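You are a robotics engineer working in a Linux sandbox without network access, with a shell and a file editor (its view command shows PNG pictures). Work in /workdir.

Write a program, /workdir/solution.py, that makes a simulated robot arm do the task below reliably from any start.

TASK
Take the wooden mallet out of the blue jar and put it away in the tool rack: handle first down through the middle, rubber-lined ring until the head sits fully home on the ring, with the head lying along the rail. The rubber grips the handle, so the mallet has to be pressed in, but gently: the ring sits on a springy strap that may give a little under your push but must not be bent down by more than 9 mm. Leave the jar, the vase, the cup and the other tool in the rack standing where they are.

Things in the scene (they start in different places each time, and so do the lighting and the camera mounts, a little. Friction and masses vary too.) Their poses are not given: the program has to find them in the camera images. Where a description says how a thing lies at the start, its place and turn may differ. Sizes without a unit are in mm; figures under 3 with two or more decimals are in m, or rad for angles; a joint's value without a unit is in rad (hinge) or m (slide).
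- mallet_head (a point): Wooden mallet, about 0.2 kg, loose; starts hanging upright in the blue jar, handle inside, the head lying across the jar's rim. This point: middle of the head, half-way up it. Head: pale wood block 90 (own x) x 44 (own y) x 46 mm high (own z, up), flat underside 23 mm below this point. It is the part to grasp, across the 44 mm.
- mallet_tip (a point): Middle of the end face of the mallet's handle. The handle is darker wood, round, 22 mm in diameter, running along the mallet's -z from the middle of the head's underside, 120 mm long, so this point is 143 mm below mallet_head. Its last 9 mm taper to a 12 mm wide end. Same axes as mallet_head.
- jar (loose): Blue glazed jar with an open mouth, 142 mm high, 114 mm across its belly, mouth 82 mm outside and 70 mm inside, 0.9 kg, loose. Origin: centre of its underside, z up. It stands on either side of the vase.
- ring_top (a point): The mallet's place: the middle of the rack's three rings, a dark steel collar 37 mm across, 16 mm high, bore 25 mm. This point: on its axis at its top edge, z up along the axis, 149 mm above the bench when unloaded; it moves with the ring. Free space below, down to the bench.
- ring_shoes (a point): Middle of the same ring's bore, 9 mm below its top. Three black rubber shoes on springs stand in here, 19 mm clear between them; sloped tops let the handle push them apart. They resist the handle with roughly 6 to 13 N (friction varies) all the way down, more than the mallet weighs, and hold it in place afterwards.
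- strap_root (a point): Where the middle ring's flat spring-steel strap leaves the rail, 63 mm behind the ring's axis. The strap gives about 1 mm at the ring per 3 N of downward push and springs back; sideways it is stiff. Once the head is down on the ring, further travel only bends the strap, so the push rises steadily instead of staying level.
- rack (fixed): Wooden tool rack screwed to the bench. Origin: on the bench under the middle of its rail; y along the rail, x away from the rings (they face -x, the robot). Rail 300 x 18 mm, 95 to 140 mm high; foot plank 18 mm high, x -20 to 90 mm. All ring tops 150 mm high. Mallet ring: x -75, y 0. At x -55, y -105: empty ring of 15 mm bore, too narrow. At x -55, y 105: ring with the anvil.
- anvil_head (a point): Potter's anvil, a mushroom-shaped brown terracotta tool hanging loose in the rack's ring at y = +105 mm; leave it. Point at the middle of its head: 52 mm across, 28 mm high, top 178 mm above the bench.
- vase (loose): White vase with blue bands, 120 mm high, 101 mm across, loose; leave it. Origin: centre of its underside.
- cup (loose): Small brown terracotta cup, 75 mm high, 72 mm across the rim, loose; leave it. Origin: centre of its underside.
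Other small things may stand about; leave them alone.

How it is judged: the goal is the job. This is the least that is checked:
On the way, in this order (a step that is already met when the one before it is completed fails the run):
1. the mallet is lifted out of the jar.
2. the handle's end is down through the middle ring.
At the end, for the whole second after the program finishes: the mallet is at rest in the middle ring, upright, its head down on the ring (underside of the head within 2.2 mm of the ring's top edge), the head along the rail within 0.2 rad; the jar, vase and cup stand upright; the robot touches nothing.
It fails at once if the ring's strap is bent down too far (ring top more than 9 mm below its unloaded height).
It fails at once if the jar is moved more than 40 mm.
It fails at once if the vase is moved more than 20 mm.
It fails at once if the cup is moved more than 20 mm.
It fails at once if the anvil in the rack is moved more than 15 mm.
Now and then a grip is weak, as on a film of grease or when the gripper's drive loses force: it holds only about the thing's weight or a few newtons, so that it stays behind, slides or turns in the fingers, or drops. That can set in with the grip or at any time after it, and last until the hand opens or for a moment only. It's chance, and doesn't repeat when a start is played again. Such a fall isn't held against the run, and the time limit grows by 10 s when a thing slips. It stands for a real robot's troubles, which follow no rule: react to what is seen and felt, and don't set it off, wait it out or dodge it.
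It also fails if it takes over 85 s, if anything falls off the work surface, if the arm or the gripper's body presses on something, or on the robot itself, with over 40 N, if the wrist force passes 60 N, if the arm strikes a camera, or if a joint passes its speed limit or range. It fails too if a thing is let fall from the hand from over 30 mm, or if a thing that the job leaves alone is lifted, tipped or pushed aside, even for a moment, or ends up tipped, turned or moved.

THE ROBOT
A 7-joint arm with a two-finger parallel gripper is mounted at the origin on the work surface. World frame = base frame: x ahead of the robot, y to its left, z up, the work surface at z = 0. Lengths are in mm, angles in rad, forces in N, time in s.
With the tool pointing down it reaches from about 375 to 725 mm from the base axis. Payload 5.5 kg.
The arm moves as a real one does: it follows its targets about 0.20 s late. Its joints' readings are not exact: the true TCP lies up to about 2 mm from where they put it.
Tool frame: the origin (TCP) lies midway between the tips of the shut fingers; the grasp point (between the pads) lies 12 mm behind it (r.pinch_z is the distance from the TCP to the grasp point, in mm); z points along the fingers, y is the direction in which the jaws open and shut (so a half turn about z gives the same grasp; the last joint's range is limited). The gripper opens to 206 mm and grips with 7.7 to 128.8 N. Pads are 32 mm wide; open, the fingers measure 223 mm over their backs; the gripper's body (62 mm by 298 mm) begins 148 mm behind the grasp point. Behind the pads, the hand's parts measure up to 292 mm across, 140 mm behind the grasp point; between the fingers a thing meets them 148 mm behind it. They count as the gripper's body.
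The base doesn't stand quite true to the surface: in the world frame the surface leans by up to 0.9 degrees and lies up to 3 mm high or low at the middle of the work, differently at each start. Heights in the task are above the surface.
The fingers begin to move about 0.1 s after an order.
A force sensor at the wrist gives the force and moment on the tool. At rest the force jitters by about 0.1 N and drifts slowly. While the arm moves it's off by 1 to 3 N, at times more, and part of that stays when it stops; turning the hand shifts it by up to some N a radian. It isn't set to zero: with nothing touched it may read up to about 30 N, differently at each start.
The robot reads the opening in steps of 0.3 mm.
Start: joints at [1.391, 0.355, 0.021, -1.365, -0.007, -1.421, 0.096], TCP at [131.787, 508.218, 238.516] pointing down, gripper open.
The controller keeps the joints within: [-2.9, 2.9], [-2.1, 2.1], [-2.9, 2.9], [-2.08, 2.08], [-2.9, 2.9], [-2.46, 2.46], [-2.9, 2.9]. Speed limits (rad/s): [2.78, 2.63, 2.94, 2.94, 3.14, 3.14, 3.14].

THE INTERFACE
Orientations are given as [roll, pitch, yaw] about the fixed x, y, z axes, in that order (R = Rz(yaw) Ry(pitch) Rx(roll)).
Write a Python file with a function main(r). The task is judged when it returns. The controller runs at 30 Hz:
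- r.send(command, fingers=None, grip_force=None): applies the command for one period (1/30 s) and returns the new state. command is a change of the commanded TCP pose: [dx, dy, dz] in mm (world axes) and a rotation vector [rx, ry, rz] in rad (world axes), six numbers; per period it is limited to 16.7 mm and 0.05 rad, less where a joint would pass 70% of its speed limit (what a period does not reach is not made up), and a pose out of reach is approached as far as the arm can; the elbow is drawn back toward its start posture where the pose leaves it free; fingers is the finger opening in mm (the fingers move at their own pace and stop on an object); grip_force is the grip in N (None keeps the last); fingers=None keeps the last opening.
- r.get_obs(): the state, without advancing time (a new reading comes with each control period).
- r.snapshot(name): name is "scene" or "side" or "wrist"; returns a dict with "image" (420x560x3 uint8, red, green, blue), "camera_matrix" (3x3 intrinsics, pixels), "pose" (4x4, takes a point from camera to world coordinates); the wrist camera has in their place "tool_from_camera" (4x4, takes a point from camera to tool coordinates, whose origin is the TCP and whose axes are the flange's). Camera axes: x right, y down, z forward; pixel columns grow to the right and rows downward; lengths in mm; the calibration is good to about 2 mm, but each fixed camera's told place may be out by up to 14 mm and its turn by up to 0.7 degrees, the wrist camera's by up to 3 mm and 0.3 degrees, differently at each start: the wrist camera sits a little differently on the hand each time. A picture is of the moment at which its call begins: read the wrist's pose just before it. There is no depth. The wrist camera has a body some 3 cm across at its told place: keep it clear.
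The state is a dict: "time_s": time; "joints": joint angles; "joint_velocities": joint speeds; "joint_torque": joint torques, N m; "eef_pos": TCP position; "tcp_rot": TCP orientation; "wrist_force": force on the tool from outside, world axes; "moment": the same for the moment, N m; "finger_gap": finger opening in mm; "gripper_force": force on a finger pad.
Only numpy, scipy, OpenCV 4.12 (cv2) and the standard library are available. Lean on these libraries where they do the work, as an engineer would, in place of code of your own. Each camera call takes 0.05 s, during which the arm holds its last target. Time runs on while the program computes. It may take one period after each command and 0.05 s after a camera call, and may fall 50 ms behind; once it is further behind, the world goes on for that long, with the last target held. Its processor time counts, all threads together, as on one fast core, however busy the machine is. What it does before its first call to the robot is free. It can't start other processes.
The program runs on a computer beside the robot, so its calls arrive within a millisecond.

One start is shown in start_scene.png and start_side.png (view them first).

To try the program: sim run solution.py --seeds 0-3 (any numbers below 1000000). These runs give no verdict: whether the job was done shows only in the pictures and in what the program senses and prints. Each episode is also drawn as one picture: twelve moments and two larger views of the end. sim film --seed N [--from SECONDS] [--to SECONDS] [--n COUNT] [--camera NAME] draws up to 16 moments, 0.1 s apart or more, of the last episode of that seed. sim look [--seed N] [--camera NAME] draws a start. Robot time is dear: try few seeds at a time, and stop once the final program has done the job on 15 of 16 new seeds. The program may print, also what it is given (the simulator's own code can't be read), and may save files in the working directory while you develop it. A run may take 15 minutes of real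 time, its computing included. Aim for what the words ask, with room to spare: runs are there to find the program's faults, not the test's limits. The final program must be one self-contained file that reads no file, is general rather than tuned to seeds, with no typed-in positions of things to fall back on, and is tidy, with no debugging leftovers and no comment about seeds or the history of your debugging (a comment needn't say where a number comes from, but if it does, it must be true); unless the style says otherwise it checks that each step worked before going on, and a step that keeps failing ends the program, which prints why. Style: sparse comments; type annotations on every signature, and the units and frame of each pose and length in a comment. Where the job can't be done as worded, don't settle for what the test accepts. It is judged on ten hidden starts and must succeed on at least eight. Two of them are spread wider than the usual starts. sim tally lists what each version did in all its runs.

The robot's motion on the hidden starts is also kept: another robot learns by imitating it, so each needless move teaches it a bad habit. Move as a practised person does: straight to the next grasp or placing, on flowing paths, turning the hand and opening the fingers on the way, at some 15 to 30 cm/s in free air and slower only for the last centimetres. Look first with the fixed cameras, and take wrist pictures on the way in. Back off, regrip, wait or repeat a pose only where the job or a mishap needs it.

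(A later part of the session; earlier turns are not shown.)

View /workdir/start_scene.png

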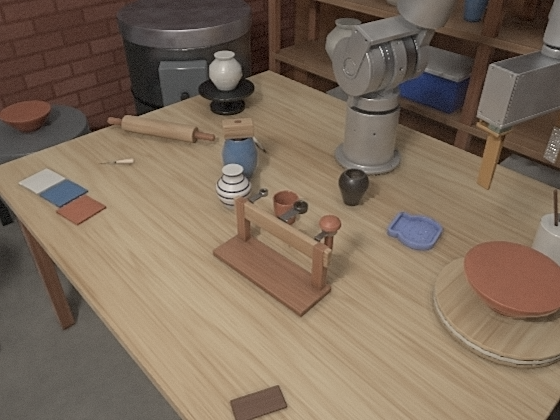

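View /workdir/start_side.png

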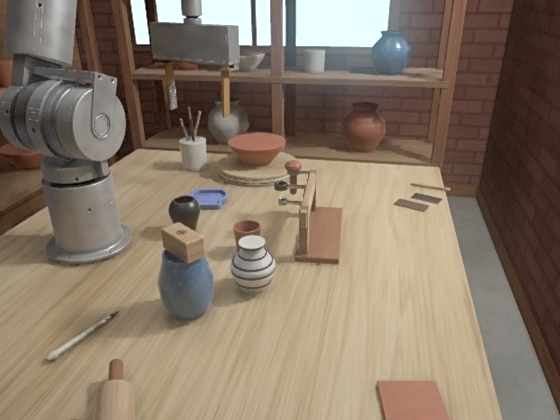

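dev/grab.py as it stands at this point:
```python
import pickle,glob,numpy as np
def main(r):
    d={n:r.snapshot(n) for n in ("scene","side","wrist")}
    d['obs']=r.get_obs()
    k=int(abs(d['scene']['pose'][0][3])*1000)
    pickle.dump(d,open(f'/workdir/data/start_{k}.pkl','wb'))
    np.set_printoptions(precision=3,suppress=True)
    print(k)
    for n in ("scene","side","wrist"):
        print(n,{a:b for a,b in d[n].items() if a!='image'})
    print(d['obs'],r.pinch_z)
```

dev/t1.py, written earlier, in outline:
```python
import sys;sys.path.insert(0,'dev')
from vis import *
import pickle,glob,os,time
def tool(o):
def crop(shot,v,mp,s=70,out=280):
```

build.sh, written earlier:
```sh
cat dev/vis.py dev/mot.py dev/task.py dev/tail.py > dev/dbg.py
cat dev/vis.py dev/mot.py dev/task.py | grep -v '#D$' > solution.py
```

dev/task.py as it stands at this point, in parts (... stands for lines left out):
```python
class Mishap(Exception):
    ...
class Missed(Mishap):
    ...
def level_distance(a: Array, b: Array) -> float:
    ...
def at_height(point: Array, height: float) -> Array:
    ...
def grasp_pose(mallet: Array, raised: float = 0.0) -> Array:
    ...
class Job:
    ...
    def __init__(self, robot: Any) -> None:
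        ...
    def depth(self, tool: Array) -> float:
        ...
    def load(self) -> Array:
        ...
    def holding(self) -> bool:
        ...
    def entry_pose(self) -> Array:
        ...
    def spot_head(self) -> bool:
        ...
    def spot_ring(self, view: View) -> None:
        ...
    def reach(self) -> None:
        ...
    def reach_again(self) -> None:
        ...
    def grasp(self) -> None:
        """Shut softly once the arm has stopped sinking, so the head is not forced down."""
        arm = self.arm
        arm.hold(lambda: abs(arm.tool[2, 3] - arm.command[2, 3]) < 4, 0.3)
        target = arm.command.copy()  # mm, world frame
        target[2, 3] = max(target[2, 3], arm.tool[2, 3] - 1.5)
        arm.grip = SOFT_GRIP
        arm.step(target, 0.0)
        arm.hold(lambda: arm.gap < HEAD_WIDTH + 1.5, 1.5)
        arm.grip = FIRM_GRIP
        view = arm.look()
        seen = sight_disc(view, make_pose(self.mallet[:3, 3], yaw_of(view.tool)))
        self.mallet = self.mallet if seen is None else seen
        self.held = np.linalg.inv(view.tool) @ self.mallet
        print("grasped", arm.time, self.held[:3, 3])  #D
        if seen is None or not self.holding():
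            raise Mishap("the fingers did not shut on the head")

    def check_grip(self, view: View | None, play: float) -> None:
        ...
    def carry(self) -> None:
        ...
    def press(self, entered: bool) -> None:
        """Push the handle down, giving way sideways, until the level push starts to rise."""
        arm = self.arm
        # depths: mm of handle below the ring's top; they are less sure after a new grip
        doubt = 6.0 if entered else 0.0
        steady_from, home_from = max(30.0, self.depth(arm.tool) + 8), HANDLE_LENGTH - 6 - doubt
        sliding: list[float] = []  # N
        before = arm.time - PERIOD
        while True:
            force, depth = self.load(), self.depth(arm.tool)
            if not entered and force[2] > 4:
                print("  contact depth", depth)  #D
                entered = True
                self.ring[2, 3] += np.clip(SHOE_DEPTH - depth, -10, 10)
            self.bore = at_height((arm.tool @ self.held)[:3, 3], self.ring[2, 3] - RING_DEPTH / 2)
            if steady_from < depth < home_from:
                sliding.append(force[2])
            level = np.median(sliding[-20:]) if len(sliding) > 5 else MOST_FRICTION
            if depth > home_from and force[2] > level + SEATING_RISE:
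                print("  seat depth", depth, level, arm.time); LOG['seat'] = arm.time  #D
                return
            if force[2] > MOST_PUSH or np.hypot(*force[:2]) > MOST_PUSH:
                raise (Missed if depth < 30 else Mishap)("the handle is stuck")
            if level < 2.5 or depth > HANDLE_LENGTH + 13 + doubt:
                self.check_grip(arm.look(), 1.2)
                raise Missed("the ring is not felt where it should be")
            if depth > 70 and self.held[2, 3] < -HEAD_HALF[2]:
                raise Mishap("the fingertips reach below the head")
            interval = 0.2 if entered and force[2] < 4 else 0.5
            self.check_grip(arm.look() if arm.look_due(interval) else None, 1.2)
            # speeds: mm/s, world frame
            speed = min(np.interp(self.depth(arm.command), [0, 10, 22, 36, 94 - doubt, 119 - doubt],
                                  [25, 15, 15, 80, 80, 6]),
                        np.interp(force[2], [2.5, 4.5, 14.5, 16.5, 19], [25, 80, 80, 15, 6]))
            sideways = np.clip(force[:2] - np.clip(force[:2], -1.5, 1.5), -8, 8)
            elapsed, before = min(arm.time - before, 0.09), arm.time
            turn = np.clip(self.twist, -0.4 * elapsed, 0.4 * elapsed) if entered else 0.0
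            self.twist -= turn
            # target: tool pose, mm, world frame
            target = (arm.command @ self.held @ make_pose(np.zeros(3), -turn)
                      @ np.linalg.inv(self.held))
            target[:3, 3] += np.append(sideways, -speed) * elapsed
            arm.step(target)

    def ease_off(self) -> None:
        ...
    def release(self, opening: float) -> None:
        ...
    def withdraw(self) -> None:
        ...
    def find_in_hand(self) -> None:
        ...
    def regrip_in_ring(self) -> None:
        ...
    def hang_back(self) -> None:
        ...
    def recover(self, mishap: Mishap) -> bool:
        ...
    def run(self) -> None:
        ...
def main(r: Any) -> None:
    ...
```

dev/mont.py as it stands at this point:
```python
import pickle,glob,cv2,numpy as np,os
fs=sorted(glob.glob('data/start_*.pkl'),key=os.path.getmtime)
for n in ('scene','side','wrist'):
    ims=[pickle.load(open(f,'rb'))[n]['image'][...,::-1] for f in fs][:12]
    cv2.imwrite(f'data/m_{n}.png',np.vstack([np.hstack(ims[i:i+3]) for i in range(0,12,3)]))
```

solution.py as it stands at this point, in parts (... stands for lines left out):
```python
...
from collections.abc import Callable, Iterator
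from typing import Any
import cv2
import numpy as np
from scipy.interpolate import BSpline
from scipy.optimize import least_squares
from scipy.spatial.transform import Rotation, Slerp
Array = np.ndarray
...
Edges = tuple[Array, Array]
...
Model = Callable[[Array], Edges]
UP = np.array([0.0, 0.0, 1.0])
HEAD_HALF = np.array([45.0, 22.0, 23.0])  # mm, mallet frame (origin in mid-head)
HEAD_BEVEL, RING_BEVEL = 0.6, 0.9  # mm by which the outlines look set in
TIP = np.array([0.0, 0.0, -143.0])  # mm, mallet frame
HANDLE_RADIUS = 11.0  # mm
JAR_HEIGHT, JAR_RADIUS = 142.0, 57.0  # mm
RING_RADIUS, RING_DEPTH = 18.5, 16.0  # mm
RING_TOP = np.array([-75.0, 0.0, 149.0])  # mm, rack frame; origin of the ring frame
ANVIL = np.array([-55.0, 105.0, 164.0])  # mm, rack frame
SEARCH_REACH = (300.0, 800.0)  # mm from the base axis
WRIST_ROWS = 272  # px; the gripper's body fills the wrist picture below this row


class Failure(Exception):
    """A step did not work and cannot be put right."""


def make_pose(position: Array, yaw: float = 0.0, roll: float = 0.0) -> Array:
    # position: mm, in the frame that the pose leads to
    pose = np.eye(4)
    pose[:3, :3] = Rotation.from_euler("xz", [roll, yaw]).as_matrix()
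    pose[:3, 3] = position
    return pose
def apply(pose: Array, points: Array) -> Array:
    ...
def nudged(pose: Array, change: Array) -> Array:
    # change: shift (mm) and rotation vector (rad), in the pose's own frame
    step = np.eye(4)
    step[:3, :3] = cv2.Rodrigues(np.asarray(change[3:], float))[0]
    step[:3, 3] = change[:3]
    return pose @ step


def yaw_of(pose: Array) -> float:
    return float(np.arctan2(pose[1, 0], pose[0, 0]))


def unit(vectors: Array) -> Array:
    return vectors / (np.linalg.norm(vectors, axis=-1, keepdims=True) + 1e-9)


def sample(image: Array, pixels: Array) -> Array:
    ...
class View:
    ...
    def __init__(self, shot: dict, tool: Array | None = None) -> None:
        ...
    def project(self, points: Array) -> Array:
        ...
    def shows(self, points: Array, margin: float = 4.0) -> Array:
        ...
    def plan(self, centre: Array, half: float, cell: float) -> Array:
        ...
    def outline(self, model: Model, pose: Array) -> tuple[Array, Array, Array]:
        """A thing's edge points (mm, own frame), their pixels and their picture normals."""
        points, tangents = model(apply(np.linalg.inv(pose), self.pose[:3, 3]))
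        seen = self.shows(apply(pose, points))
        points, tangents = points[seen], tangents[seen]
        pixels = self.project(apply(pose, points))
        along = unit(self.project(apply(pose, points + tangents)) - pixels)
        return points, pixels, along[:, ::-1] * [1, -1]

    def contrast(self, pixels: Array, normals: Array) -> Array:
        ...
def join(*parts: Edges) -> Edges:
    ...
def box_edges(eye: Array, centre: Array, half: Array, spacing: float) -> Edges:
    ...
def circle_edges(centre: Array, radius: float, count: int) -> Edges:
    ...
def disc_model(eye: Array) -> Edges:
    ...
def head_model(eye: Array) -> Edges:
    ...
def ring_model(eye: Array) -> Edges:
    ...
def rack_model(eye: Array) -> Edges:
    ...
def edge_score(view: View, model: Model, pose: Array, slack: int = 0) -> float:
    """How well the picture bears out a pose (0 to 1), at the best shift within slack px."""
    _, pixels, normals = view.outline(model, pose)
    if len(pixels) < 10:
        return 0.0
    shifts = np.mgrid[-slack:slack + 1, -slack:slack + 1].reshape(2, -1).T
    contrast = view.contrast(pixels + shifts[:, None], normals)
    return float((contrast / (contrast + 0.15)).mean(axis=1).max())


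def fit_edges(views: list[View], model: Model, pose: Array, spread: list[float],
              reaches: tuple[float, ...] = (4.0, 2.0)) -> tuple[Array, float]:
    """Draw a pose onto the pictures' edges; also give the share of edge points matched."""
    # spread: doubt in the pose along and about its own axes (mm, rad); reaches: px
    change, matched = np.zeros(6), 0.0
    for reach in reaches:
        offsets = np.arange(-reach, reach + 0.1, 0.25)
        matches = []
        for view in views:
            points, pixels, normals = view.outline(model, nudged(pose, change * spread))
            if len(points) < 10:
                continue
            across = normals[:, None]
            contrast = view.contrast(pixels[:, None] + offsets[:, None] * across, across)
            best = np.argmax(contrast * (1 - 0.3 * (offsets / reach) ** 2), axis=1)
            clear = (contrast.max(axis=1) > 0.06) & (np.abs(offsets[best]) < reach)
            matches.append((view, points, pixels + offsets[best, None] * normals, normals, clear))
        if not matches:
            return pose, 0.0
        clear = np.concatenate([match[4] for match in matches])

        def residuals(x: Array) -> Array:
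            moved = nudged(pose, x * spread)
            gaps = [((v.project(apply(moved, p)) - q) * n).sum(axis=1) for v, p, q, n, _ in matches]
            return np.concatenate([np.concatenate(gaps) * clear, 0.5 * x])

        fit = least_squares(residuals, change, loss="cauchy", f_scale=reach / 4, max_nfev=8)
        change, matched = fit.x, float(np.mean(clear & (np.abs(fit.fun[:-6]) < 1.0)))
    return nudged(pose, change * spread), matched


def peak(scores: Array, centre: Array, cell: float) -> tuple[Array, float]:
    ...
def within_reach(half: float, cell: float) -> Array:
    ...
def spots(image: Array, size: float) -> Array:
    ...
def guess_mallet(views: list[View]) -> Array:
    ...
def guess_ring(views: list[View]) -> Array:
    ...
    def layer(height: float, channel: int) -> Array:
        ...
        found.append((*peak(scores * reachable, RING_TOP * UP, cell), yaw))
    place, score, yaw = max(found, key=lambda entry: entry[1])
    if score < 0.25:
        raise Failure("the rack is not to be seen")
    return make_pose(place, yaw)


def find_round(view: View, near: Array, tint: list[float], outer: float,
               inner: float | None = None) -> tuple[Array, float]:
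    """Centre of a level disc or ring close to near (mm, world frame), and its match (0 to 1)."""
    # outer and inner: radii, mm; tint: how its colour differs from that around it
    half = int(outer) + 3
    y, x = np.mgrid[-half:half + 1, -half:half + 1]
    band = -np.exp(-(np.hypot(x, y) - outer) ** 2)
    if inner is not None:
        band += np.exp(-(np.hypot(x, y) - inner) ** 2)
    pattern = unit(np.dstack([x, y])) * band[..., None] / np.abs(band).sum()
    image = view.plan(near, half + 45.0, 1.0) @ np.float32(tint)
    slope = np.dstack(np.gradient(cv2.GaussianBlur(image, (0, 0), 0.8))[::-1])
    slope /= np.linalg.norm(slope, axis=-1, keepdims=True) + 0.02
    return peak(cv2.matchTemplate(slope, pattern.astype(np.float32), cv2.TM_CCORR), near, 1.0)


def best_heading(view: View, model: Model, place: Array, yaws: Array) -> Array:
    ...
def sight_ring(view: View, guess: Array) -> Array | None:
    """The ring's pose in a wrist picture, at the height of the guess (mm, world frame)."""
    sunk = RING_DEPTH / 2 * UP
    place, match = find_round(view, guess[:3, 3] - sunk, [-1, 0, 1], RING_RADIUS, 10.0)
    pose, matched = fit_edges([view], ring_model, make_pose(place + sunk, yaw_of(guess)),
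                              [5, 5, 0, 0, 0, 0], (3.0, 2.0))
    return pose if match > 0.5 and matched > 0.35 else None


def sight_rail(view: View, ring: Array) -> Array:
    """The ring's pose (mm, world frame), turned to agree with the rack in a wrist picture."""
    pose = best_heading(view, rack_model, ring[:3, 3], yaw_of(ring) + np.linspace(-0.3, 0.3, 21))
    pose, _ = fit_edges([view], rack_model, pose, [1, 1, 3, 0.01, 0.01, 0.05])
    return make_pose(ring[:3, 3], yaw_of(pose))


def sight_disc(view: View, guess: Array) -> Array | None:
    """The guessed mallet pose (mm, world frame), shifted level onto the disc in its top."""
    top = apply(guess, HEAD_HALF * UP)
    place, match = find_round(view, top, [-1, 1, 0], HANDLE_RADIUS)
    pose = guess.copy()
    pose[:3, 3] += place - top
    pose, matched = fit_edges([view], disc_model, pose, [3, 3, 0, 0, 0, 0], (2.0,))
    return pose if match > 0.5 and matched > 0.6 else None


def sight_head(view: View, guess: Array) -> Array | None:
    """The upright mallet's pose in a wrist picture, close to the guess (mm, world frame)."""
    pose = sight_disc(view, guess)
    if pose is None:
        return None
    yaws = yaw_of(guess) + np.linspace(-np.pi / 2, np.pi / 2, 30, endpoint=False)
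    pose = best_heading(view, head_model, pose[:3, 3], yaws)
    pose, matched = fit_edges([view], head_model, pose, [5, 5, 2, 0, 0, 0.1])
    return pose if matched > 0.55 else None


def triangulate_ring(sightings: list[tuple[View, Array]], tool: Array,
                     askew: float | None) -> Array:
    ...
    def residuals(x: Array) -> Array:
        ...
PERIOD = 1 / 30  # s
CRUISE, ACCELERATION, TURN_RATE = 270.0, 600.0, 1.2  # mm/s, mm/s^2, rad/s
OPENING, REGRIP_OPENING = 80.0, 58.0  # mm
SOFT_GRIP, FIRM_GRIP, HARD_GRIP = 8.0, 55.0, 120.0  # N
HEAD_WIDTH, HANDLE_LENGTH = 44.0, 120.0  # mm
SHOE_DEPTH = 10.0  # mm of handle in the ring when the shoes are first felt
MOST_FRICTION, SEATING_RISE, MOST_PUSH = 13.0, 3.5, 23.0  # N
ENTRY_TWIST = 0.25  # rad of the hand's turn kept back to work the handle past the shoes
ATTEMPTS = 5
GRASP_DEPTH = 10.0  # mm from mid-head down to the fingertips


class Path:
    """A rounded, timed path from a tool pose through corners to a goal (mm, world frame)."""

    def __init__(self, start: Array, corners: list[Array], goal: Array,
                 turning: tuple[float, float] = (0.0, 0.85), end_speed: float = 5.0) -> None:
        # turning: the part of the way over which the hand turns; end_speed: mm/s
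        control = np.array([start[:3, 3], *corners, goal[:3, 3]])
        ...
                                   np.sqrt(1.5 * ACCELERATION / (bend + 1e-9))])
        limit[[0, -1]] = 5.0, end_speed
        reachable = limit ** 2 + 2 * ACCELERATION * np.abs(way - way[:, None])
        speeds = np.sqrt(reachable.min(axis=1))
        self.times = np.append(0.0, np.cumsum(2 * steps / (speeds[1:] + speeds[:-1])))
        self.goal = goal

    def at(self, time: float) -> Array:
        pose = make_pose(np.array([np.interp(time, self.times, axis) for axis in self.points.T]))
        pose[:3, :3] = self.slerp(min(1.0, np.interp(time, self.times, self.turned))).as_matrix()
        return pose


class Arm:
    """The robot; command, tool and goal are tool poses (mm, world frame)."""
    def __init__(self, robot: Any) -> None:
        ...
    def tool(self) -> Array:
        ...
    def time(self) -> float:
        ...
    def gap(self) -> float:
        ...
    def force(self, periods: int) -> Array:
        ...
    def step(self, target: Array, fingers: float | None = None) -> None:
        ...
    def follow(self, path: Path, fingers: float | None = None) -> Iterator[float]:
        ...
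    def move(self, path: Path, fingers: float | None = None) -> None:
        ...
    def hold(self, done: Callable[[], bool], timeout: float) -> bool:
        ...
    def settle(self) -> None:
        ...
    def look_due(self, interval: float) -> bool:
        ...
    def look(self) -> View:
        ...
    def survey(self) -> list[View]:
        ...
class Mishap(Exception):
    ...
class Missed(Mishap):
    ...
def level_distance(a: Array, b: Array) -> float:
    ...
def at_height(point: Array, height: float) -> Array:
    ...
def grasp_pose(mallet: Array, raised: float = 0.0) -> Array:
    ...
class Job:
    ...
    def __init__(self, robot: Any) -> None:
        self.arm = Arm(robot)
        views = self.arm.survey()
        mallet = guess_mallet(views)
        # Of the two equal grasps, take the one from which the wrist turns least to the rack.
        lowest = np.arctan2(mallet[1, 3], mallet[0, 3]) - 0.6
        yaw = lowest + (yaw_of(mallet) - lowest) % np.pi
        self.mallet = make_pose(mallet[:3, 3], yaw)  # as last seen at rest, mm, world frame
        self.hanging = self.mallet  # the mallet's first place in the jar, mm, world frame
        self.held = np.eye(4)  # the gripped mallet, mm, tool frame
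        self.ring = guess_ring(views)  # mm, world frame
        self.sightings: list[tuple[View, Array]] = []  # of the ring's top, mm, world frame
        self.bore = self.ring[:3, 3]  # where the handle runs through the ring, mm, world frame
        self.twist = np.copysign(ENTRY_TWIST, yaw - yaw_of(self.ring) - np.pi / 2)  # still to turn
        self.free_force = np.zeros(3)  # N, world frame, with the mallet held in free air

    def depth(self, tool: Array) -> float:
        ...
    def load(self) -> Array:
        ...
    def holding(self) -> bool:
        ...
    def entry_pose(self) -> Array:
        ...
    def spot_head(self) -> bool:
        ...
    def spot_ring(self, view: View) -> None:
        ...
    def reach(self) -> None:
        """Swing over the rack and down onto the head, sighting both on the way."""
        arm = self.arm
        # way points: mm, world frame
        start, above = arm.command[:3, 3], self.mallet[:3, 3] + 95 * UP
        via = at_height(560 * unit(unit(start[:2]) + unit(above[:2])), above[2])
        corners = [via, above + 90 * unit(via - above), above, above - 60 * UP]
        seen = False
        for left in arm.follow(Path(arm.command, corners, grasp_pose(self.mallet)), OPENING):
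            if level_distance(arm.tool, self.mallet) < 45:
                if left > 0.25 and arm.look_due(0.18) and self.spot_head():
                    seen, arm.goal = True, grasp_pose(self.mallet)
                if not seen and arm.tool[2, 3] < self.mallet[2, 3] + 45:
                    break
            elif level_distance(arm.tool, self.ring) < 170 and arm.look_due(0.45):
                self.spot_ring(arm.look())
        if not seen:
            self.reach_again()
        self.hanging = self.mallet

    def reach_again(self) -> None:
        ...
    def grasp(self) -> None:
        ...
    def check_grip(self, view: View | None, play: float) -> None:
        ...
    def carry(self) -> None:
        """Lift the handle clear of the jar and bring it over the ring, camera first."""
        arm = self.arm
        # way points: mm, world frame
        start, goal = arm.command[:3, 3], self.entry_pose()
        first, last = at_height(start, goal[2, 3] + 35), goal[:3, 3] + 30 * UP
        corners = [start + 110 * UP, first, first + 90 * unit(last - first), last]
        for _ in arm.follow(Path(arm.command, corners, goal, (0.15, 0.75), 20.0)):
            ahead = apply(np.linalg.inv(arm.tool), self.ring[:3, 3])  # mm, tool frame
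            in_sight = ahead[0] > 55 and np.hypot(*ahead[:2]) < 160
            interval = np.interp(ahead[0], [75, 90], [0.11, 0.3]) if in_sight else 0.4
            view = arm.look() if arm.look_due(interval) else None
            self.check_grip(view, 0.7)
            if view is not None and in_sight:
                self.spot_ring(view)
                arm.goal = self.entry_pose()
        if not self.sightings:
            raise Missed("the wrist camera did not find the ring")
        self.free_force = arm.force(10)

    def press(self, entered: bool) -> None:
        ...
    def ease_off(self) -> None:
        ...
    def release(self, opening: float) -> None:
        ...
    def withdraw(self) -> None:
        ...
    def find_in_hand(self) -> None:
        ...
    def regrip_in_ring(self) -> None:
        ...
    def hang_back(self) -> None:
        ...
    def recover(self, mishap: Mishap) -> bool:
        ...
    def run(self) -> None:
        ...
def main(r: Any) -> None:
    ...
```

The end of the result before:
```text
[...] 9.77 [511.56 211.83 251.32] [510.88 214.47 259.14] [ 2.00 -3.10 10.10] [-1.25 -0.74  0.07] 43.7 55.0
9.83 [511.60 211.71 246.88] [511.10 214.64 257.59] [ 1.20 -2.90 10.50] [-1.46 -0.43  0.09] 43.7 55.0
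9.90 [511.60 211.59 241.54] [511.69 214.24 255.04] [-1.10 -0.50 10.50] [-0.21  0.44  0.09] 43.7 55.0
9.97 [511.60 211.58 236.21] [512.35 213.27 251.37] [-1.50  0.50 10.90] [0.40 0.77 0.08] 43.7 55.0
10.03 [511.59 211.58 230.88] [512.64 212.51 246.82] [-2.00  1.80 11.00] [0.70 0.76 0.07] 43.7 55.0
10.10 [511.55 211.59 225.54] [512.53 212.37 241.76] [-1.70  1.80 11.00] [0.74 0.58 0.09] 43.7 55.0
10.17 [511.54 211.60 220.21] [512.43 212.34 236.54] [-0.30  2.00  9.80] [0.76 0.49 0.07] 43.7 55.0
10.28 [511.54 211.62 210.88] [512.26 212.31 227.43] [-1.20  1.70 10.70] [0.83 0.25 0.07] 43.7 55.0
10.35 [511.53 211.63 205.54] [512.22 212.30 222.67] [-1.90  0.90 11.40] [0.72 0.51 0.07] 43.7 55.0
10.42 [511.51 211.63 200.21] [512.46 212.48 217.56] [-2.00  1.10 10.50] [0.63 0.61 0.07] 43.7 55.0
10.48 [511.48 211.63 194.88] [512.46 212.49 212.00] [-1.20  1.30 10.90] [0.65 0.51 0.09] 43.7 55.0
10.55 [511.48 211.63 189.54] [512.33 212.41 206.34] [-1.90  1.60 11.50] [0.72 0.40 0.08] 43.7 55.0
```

```bash
cd /workdir; python3 - <<'E'
s=open('dev/task.py').read()
s=s.replace("target[2, 3] = max(target[2, 3], arm.tool[2, 3] - 1.5)","target[2, 3] = max(target[2, 3], arm.tool[2, 3]) + 0.5")
s=s.replace('''                print("  seat depth"''','''                print(f"Seated: the push rose from {level:.1f} to {force[2]:.1f} N.")
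                print("  seat depth"''')
open('dev/task.py','w').write(s)
E
sh dev/build.sh; mkdir -p data/old; mv data/start_* data/old/; sim run dev/grab.py --seeds 100-123 >/dev/null
python3 - <<'E'
import sys;sys.path.insert(0,'dev')
from t1 import *
ims=[]
for f in sorted(glob.glob('data/start_*.pkl')):
    d=pickle.load(open(f,'rb'));V=[View(d[n]) for n in('scene','side')]
    m=guess_mallet(V);g=guess_ring(V)
    ims+=[crop(d['side'],V[1],[(head_model,m)],50,210),crop(d['scene'],V[0],[(rack_model,g),(ring_model,g)],105,210)]
mont(ims,8)
E
sim run dev/dbg.py --seeds 20-25 | grep -v -e ' rail' -e printed -e ' jar' -e ' rack' -e drawn
```

View /workdir/data/m.png

```text
jar [ 496. -328.  165.] 0.75472075 0.2851427343357925
rack [584.  72. 149.] 1.1102230246251565e-15 1.0273218154907227
jar [ 576. -384.  165.] 0.7352328 0.2304068071210444
jar [ 488. -112.  165.] 0.4416874 0.08133865618776161
rack [552. 112. 149.] -0.19999999999999907 0.8062170743942261
jar [ 472. -112.  165.] 0.8322676 0.31409672459511484
rack [600. 224. 149.] 1.1102230246251565e-15 1.03822660446167
jar [ 496. -168.  165.] 0.6935632 0.2999127028024949
rack [512. 104. 149.] 0.1000000000000012 0.7998974919319153
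jar [ 480. -352.  165.] 0.84677017 0.34053404521320885
rack [448. 176. 149.] 0.1000000000000012 1.050953984260559
jar [ 440. -192.  165.] 0.77648544 0.2944079345311802
rack [496. 256. 149.] -0.19999999999999907 0.9654387831687927
jar [448. -80. 165.] 0.6396428 0.30318602359201874
rack [480. 184. 149.] 1.1102230246251565e-15 0.7227349877357483
jar [ 528. -280.  165.] 0.66803104 0.2086863083869512
rack [552.   8. 149.] -0.09999999999999898 0.8828869462013245
jar [ 544. -208.  165.] 0.64662594 0.2744498855159504
rack [544. 264. 149.] -0.19999999999999907 0.9675911664962769
jar [ 456. -168.  165.] 0.77937603 0.2795209368166639
rack [568. 240. 149.] 0.3000000000000014 1.1460484266281128
jar [ 520. -248.  165.] 0.7702547 0.31641246606292545
rack [536. 120. 149.] 0.1000000000000012 1.004502773284912
jar [ 584. -224.  165.] 0.773982 0.26666315706536015
rack [520.  56. 149.] 1.1102230246251565e-15 0.8900089859962463
jar [ 648. -296.  165.] 0.85966724 0.3148227733652871
rack [488. 136. 149.] -0.09999999999999898 0.6508337259292603
jar [ 488. -248.  165.] 0.8072765 0.25341544937183264
rack [528. 240. 149.] -0.19999999999999907 1.0282644033432007
jar [ 552. -320.  165.] 0.717392 0.28109250249741263
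rack [520. 136. 149.] 0.2000000000000013 0.8166694045066833
jar [ 640. -272.  165.] 0.67672944 0.2364362283032964
rack [512.  96. 149.] -0.19999999999999907 0.8122880458831787
jar [ 504. -320.  165.] 0.7207755 0.3059491323100746
rack [552.  32. 149.] 0.1000000000000012 0.9306308627128601
jar [ 512. -336.  165.] 0.7458725 0.22359676990754088
rack [560.  16. 149.] 0.1000000000000012 1.1074063777923584
jar [568. -80. 165.] 0.8972464 0.2997543055106913
rack [544. 200. 149.] -0.19999999999999907 1.0659536123275757
jar [ 440. -160.  165.] 0.74360025 0.2680965077183159
rack [600.  64. 149.] -0.29999999999999916 0.9620460867881775
jar [528. -40. 165.] 0.7857238 0.2988152044270393
rack [480. 208. 149.] -0.09999999999999898 0.7220109105110168
jar [ 624. -264.  165.] 0.7873065 0.26625822968011986
rack [616.  32. 149.] 0.1000000000000012 1.0754870176315308
jar [ 568. -432.  165.] 0.79498255 0.26578374907403773
rack [480.  80. 149.] 0.2000000000000013 1.1176644563674927
jar [ 480. -208.  165.] 0.87821937 0.2753264898718636
rack [576. 208. 149.] -0.29999999999999916 0.9221266508102417
seed 20: ran (15.22 s, 0.16 s of it while the program computed)
  peaks (forces smoothed over 0.04 s; joint_speed as a share of its limit): {'wrist_N': 14.18, 'joint_speed': 0.21}
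      ring [440.32 113.45 149.  ] 0.79 0.78 [ 86.64 -13.28 369.33] 1.23
      head [ 504.18 -195.24  165.47] 1.315 0.81
      head [ 504.02 -194.49  166.73] 1.314 0.93
      head [ 504.23 -194.21  167.4 ] 1.314 0.89
      head [ 504.55 -194.21  167.43] 1.314 0.85
      disc 0.64 0.88
    grasped 5.025 [ 0.05 -1.06 -8.69]
      disc 0.65 0.88
      ring [440.45 113.07 149.  ] 0.81 0.95 [ 36.51 -26.07 433.39] 1.33
      disc 0.63 0.91
      ring [440.88 113.16 149.2 ] 0.82 1.0 [ 29.3    4.32 430.91] 1.34
      disc 0.62 0.97
    entry 7.575 [441.56 113.03 292.89]
      disc 0.6 0.97
      disc 0.61 0.94
      contact depth 11.527808711556162
      disc 0.63 0.88
    Seated: the push rose from 10.4 to 14.4 N.
      seat depth 123.46651731864495 10.427568923987417 12.3917
      head [441.54 113.19 171.31] 1.583 0.88
    final (array([0.82, 0.04, 0.21]), -0.004093388162619727)
    The mallet is home in the ring.
    log 1135252
    SUM grasp 5.9 entry 15.8 seat 16.3 lat 5.5 shift [-1.09  0.26] q7 1.65
seed 21: ran (15.89 s, 0.16 s of it while the program computed)
  peaks (forces smoothed over 0.04 s; joint_speed as a share of its limit): {'wrist_N': 13.24, 'joint_speed': 0.21}
      ring [575.42 180.68 149.  ] 0.76 0.81 [-142.54  126.6   364.71] 1.35
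      ring [574.51 180.26 149.  ] 0.72 0.84 [-81.09  23.79 368.44] 1.37
      head [ 481.59 -271.34  171.96] 1.497 0.83
      head [ 481.37 -271.94  168.84] 1.511 0.86
      head [ 481.11 -271.89  168.56] 1.515 0.83
      head [ 481.16 -271.13  171.54] 1.5 0.84
    grasped 5.275 [-0.49 -0.16 -9.09]
      ring [573.15 180.34 149.1 ] 0.82 0.86 [-26.1  -58.43 434.75] 1.57
      ring [573.27 180.24 150.2 ] 0.81 0.86 [-15.    -3.28 429.74] 1.58
    entry 8.3417 [573.47 180.97 293.27]
      contact depth 10.405391261084958
    Seated: the push rose from 9.8 to 13.8 N.
      seat depth 123.12326696597964 9.762505732259536 13.025
      head [574.99 180.24 172.94] 1.329 0.93
    final (array([ 1.57, -0.07, -0.05]), -0.00023101522108470718)
    The mallet is home in the ring.
    log 1183806
    SUM grasp 4.2 entry 15.3 seat 15.3 lat 2.2 shift [ 0.14 -0.11] q7 1.98
seed 22: ran (14.13 s, 0.15 s of it while the program computed)
  peaks (forces smoothed over 0.04 s; joint_speed as a share of its limit): {'wrist_N': 13.42, 'joint_speed': 0.22}
      ring [529.72  38.03 149.  ] 0.49 0.92 [-53.44 124.26 368.07] 1.54
      ring [528.41  37.78 149.  ] 0.83 0.95 [-57.18  -5.47 368.99] 1.57
      head [ 481.71 -117.63  166.37] 1.57 0.89
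      head [ 481.67 -117.9   165.19] 1.568 0.86
      head [ 481.68 -117.64  165.29] 1.559 0.89
    grasped 4.6333 [-1.73 -0.37 -8.71]
      ring [527.6  37.2 149. ] 0.84 0.95 [-34.61 -75.9  423.91] 1.47
      ring [527.74  36.91 148.49] 0.82 0.92 [-13.8  -14.08 437.62] 1.41
    entry 6.65 [528.36  39.2  292.82]
      contact depth 10.871946851055384
    Seated: the push rose from 9.4 to 13.2 N.
      seat depth 122.79096086495514 9.383833359248552 11.2667
      head [531.17  36.03 165.44] 1.638 0.84
    final (array([ 3.42, -1.08, -6.26]), -0.025131925142229283)
    The mallet is home in the ring.
    log 1177815
    SUM grasp 4.4 entry 12.4 seat 14.9 lat 6.2 shift [ 1.12 -0.33] q7 1.77
seed 23: ran (14.72 s, 0.15 s of it while the program computed)
  peaks (forces smoothed over 0.04 s; joint_speed as a share of its limit): {'wrist_N': 12.52, 'joint_speed': 0.34}
      ring [483.64 178.89 149.  ] 0.84 0.89 [-48.9  104.98 367.98] 1.7
      ring [482.67 181.32 149.  ] 0.83 1.0 [-47.52 -26.19 368.09] 1.83
      head [ 414.85 -121.16  170.09] 1.913 0.81
      head [ 414.66 -121.56  168.29] 1.924 0.79
      head [ 414.6  -120.55  170.6 ] 1.91 0.85
      head [ 414.71 -120.38  171.02] 1.929 0.81
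    grasped 4.6833 [-1.31 -0.62 -8.64]
      ring [481.53 180.35 153.47] 0.83 0.92 [-19.87 -22.52 436.19] 1.59
      ring [481.5  180.42 152.99] 0.83 0.89 [-12.88   7.71 434.54] 1.59
    entry 7.2333 [482.45 182.37 295.84]
      contact depth 9.873704533785627
    Seated: the push rose from 7.8 to 12.3 N.
      seat depth 123.388275129005 7.826627943474369 11.8833
      head [482.15 180.79 174.72] 1.332 0.81
    final (array([ 0.4 ,  0.3 , -0.83]), -0.008882625396303911)
    The mallet is home in the ring.
    log 1160878
    SUM grasp 4.4 entry 10.6 seat 14.5 lat 3.5 shift [-0.21  0.48] q7 2.16
seed 24: ran (14.77 s, 0.17 s of it while the program computed)
  peaks (forces smoothed over 0.04 s; joint_speed as a share of its limit): {'wrist_N': 15.77, 'joint_speed': 0.32}
      ring [624.34  96.76 149.  ] 0.86 1.0 [-66.63 120.59 370.32] 0.38
      ring [623.9   96.69 149.  ] 0.82 0.78 [-22.89 -21.05 371.  ] 0.11
      ring [623.17  97.84 149.08] 0.85 0.7 [   7.92 -148.13  371.51] -0.0
      head [ 576.48 -100.13  164.84] 0.098 0.75
      head [575.82 -99.85 162.9 ] 0.118 0.82
      head [575.89 -99.61 164.07] 0.113 0.83
    grasped 4.7583 [-1.53 -3.12 -8.9 ]
      ring [619.67  96.41 150.86] 0.84 0.68 [  6.34 -77.67 436.72] 1.05
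      ring [619.61  94.62 151.49] 0.83 0.86 [  5.63 -14.61 437.06] 1.27
    entry 7.0917 [623.03  95.6  295.07]
      contact depth 9.41436787785804
    Seated: the push rose from 11.3 to 15.5 N.
      seat depth 124.09985330211498 11.304054236851037 11.9083
      head [621.39  90.44 167.36] 1.595 0.73
    final (array([ 1.82, -4.43, -8.22]), 0.016959224173565657)
    The mallet is home in the ring.
    log 1154290
    SUM grasp 4.1 entry 13.8 seat 17.3 lat 9.2 shift [-0.11 -3.65] q7 1.3
seed 25: ran (19.93 s, 0.17 s of it while the program computed)
  peaks (forces smoothed over 0.04 s; joint_speed as a share of its limit): {'wrist_N': 14.81, 'joint_speed': 0.22}
      ring [443.   146.97 149.  ] 0.82 0.97 [  9.6  109.78 365.08] 1.2
      ring [441.99 147.62 149.  ] 0.86 0.95 [ 69.65  -9.66 368.78] 1.14
      head [ 435.95 -378.42  170.94] 1.122 0.91
      head [ 435.58 -379.31  167.93] 1.113 0.86
      head [ 435.56 -379.59  166.4 ] 1.094 0.86
      head [ 435.83 -379.64  167.27] 1.093 0.8
    grasped 5.6 [-0.14 -2.91 -8.8 ]
      ring [442.17 147.15 150.97] 0.81 0.92 [ 22.41 -18.8  429.67] 1.24
    entry 8.9 [444.95 146.62 293.36]
      contact depth 12.448246951287587
      held 10.7667 [-2.24  0.39  0.  ]
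    Mishap: the mallet moved in the fingers.
    MISHAP 10.7667 [445.7  147.28 263.65] 18.2195813591988 54.99925374984741
      disc 0.57 0.59
      disc 0.69 0.59
      disc 0.74 0.44
      disc 0.58 0.19
      in hand [ -1.21  -3.4  -12.26] [-0.02 -0.   -1.  ] [0.79, 0.82]
    grasped 11.8667 [ -3.84  -3.88 -13.37]
      lean -0.029423169852514863
    Seated: the push rose from 10.1 to 14.6 N.
      seat depth 126.04264995932166 10.071631535151461 17.1333
      head [443.04 144.82 170.03] 1.499 0.8
    final (array([ 0.77, -2.4 , -0.64]), 0.0026948444059797794)
    The mallet is home in the ring.
    log 1162452
    SUM grasp 5.3 entry 13.9 seat 16.7 lat 7.3 shift [-3.02 -1.06] q7 1.79
6 run
```

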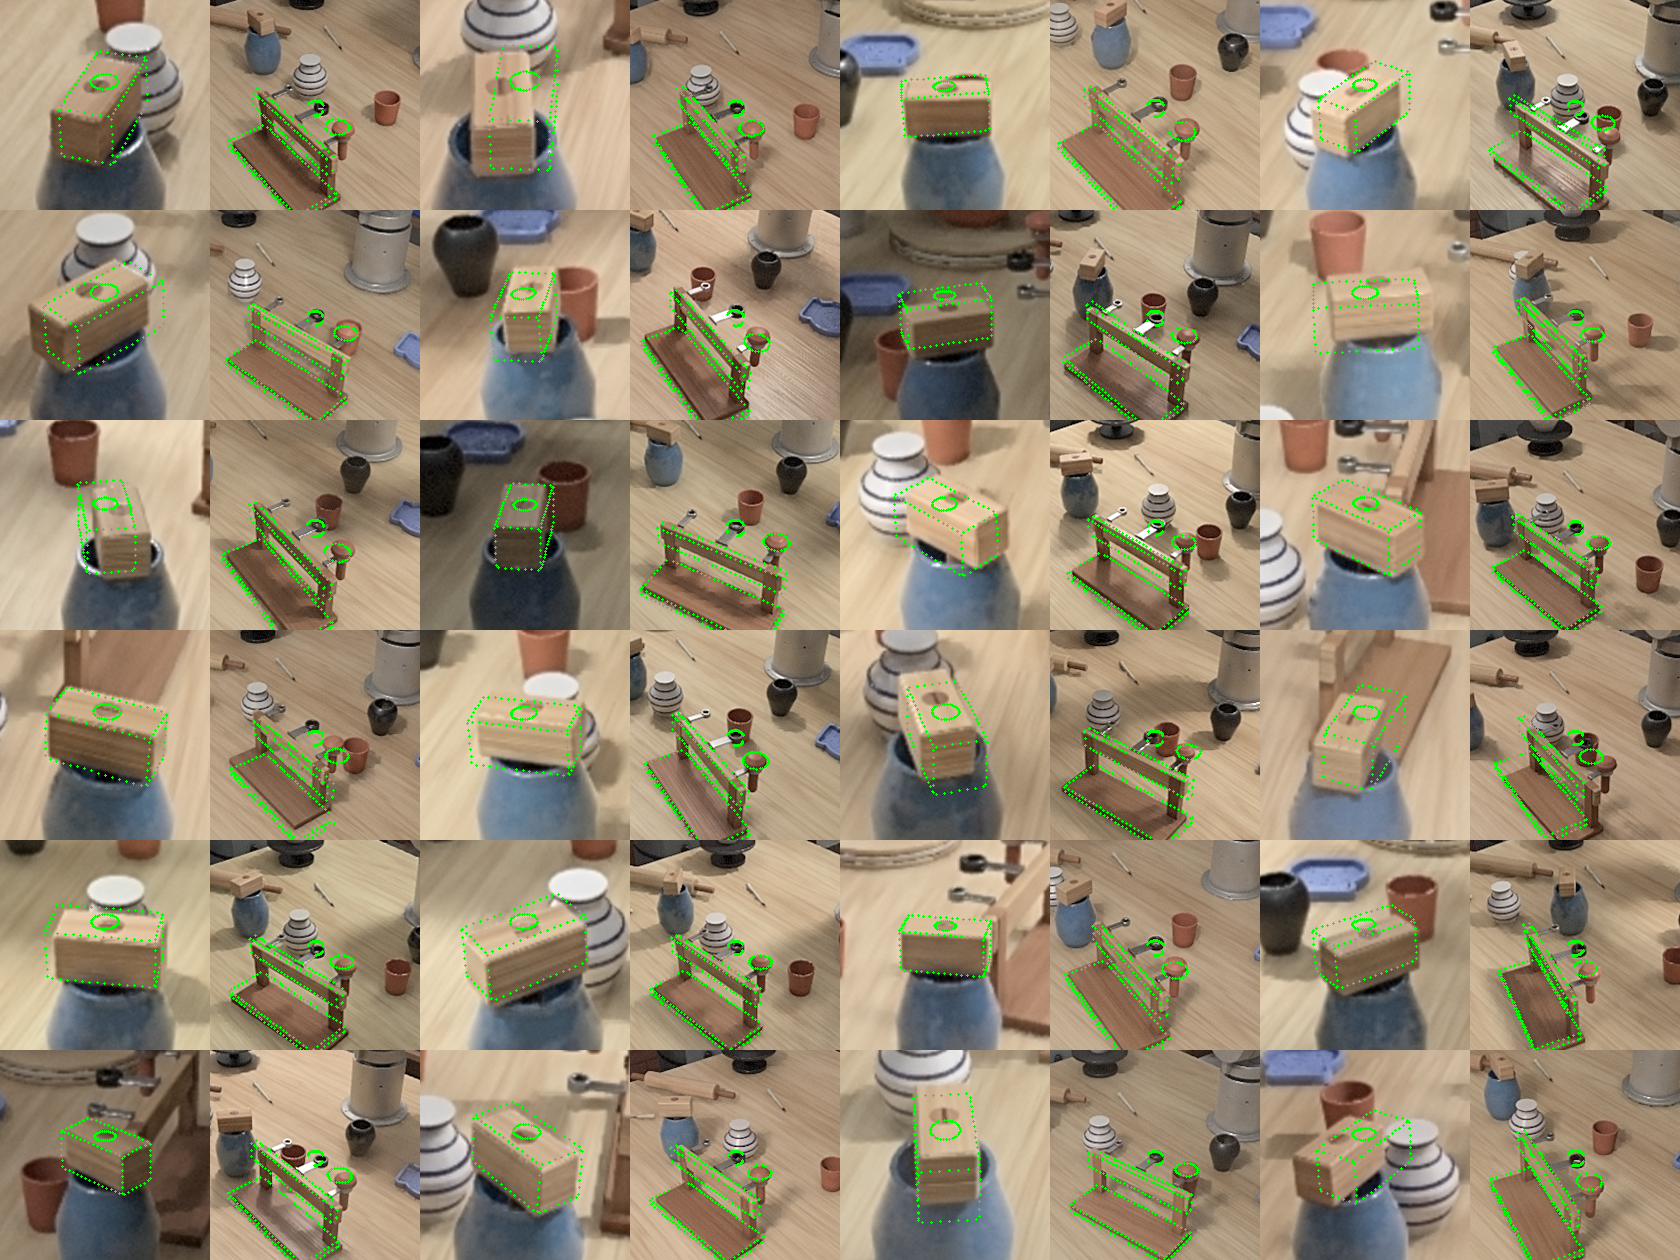

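```bash
cd /workdir; python3 - <<'E'
def rep(f,*ps):
    s=open(f).read()
    for a,b in ps:
        assert a in s,a
        s=s.replace(a,b)
    open(f,'w').write(s)
rep('dev/vis.py',
("def find_round(view: View, near: Array, tint","def find_round(view: View, near: Array, reach: float, tint"),
("    # outer and inner: radii, mm; tint: how its colour differs from that around it","    # reach of the search, outer and inner radii: mm; tint: its colour against the background"),
("half + 45.0, 1.0)","half + reach, 1.0)"),
("- sunk, [-1, 0, 1]","- sunk, 70.0, [-1, 0, 1]"),
("match > 0.5 and matched > 0.35","match > 0.6 and matched > 0.35"),
("def sight_disc(view: View, guess: Array)","def sight_disc(view: View, guess: Array, reach: float = 12.0)"),
("    top = apply(guess, HEAD_HALF * UP)\n    place, match = find_round(view, top, [","    # reach of the search: mm\n    top = apply(guess, HEAD_HALF * UP)\n    place, match = find_round(view, top, reach, ["),
("match > 0.5 and matched > 0.6","match > 0.4 and matched > 0.6"),
("    pose = sight_disc(view, guess)","    pose = sight_disc(view, guess, 45.0)"),
("def yaw_of(pose: Array) -> float:\n","def yaw_of(pose: Array) -> float:\n    # pose: mm, world frame\n"),
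('''their pixels and their picture normals."""\n''','''their pixels and their picture normals."""\n        # pose: mm, world frame\n'''),
('''within slack px."""\n''','''within slack px."""\n    # pose: mm, world frame\n'''),
("    # spread: doubt in the pose along and about its own axes (mm, rad); reaches: px","    # pose: mm, world frame; spread: its doubt along and about its axes (mm, rad); reaches: px"),
("def fit_edges(views: list[View], model","def fit_edges(view: View, model"),("fit_edges([view],","fit_edges(view,"),("pictures' edges","picture's edges"))
s=open('dev/vis.py').read()
a=s.index("        matches = []\n");b=s.index("        fit = least_squares(residuals, change")
s=s[:a]+'''        points, pixels, normals = view.outline(model, nudged(pose, change * spread))
        if len(points) < 10:
            return pose, 0.0
        across = normals[:, None]
        contrast = view.contrast(pixels[:, None] + offsets[:, None] * across, across)
        best = np.argmax(contrast * (1 - 0.3 * (offsets / reach) ** 2), axis=1)
        clear = (contrast.max(axis=1) > 0.06) & (np.abs(offsets[best]) < reach)
        targets = pixels + offsets[best, None] * normals

        def residuals(x: Array) -> Array:
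            gaps = view.project(apply(nudged(pose, x * spread), points)) - targets
            return np.concatenate([(gaps * normals).sum(axis=1) * clear, 0.5 * x])

'''+s[b:]
open('dev/vis.py','w').write(s)
rep('dev/task.py',("fit_edges([view],","fit_edges(view,"),
("        self.twist = np.copysign(ENTRY_TWIST, yaw - yaw_of(self.ring) - np.pi / 2)  # still to turn\n","        self.twist = 0.0  # rad that the hand has still to turn in the ring\n"),
("        # way points: mm, world frame\n        start, goal = arm.command","        turned = yaw_of(self.mallet) - yaw_of(self.ring) - np.pi / 2\n        self.twist = np.copysign(ENTRY_TWIST, turned)\n        # way points: mm, world frame\n        start, goal = arm.command"))
rep('dev/mot.py',("    def at(self, time: float) -> Array:\n","    def at(self, time: float) -> Array:\n        # returns a tool pose: mm, world frame\n"))
s=open('dev/mot.py').read();i=s.index("class Path");consts=s[:i].strip("\n");open('dev/mot.py','w').write("\n\n"+s[i:])
rep('dev/vis.py',("\n\nclass Failure","\n"+consts+"\n\n\nclass Failure"))
E
sh dev/build.sh; grep -n -e LOG -e print solution.py; awk 'length>100' solution.py; wc -l solution.py; sim run solution.py --seeds 1000-1007
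```

```text
661:                print(f"Seated: the push rose from {level:.1f} to {force[2]:.1f} N.")
806:                print(f"Mishap: {mishap}.")
815:        print("The mallet is home in the ring.")
817:        print(f"Stopped: {failure}.")
817 solution.py
seed 1000: ran (15.23 s, 0.13 s of it while the program computed)
  peaks (forces smoothed over 0.04 s; joint_speed as a share of its limit): {'wrist_N': 12.99, 'joint_speed': 0.21}
  printed:
    Seated: the push rose from 8.7 to 12.3 N.
    The mallet is home in the ring.
seed 1001: ran (20.13 s, 0.13 s of it while the program computed)
  peaks (forces smoothed over 0.04 s; joint_speed as a share of its limit): {'wrist_N': 13.13, 'joint_speed': 0.29}
  printed:
    Mishap: the mallet moved in the fingers.
    Seated: the push rose from 9.6 to 13.4 N.
    The mallet is home in the ring.
seed 1002: ran (17.3 s, 0.13 s of it while the program computed)
  peaks (forces smoothed over 0.04 s; joint_speed as a share of its limit): {'wrist_N': 14.93, 'joint_speed': 0.22}
  printed:
    Seated: the push rose from 10.0 to 15.2 N.
    The mallet is home in the ring.
seed 1003: ran (16.04 s, 0.14 s of it while the program computed)
  peaks (forces smoothed over 0.04 s; joint_speed as a share of its limit): {'wrist_N': 15.4, 'joint_speed': 0.34}
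  printed:
    Seated: the push rose from 10.8 to 15.7 N.
    The mallet is home in the ring.
seed 1004: ran (14.87 s, 0.16 s of it while the program computed)
  peaks (forces smoothed over 0.04 s; joint_speed as a share of its limit): {'wrist_N': 15.38, 'joint_speed': 0.22}
  printed:
    Seated: the push rose from 11.3 to 15.4 N.
    The mallet is home in the ring.
seed 1005: ran (17.08 s, 0.15 s of it while the program computed)
  peaks (forces smoothed over 0.04 s; joint_speed as a share of its limit): {'wrist_N': 16.78, 'joint_speed': 0.27}
  printed:
    Seated: the push rose from 11.1 to 15.1 N.
    The mallet is home in the ring.
seed 1006: ran (15.22 s, 0.15 s of it while the program computed)
  peaks (forces smoothed over 0.04 s; joint_speed as a share of its limit): {'wrist_N': 12.99, 'joint_speed': 0.3}
  printed:
    Seated: the push rose from 9.4 to 13.7 N.
    The mallet is home in the ring.
seed 1007: ran (15.23 s, 0.17 s of it while the program computed)
  peaks (forces smoothed over 0.04 s; joint_speed as a share of its limit): {'wrist_N': 16.35, 'joint_speed': 0.21}
  printed:
    Seated: the push rose from 11.5 to 16.4 N.
    The mallet is home in the ring.
seed 1000 drawn, picture: /workdir/pics/film_79_1000.png
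seed 1001 drawn, picture: /workdir/pics/film_79_1001.png
seed 1002 drawn, picture: /workdir/pics/film_79_1002.png
seed 1003 drawn, picture: /workdir/pics/film_79_1003.png
seed 1004 drawn, picture: /workdir/pics/film_79_1004.png
seed 1005 drawn, picture: /workdir/pics/film_79_1005.png
seed 1006 drawn, picture: /workdir/pics/film_79_1006.png
seed 1007 drawn, picture: /workdir/pics/film_79_1007.png
8 run
```

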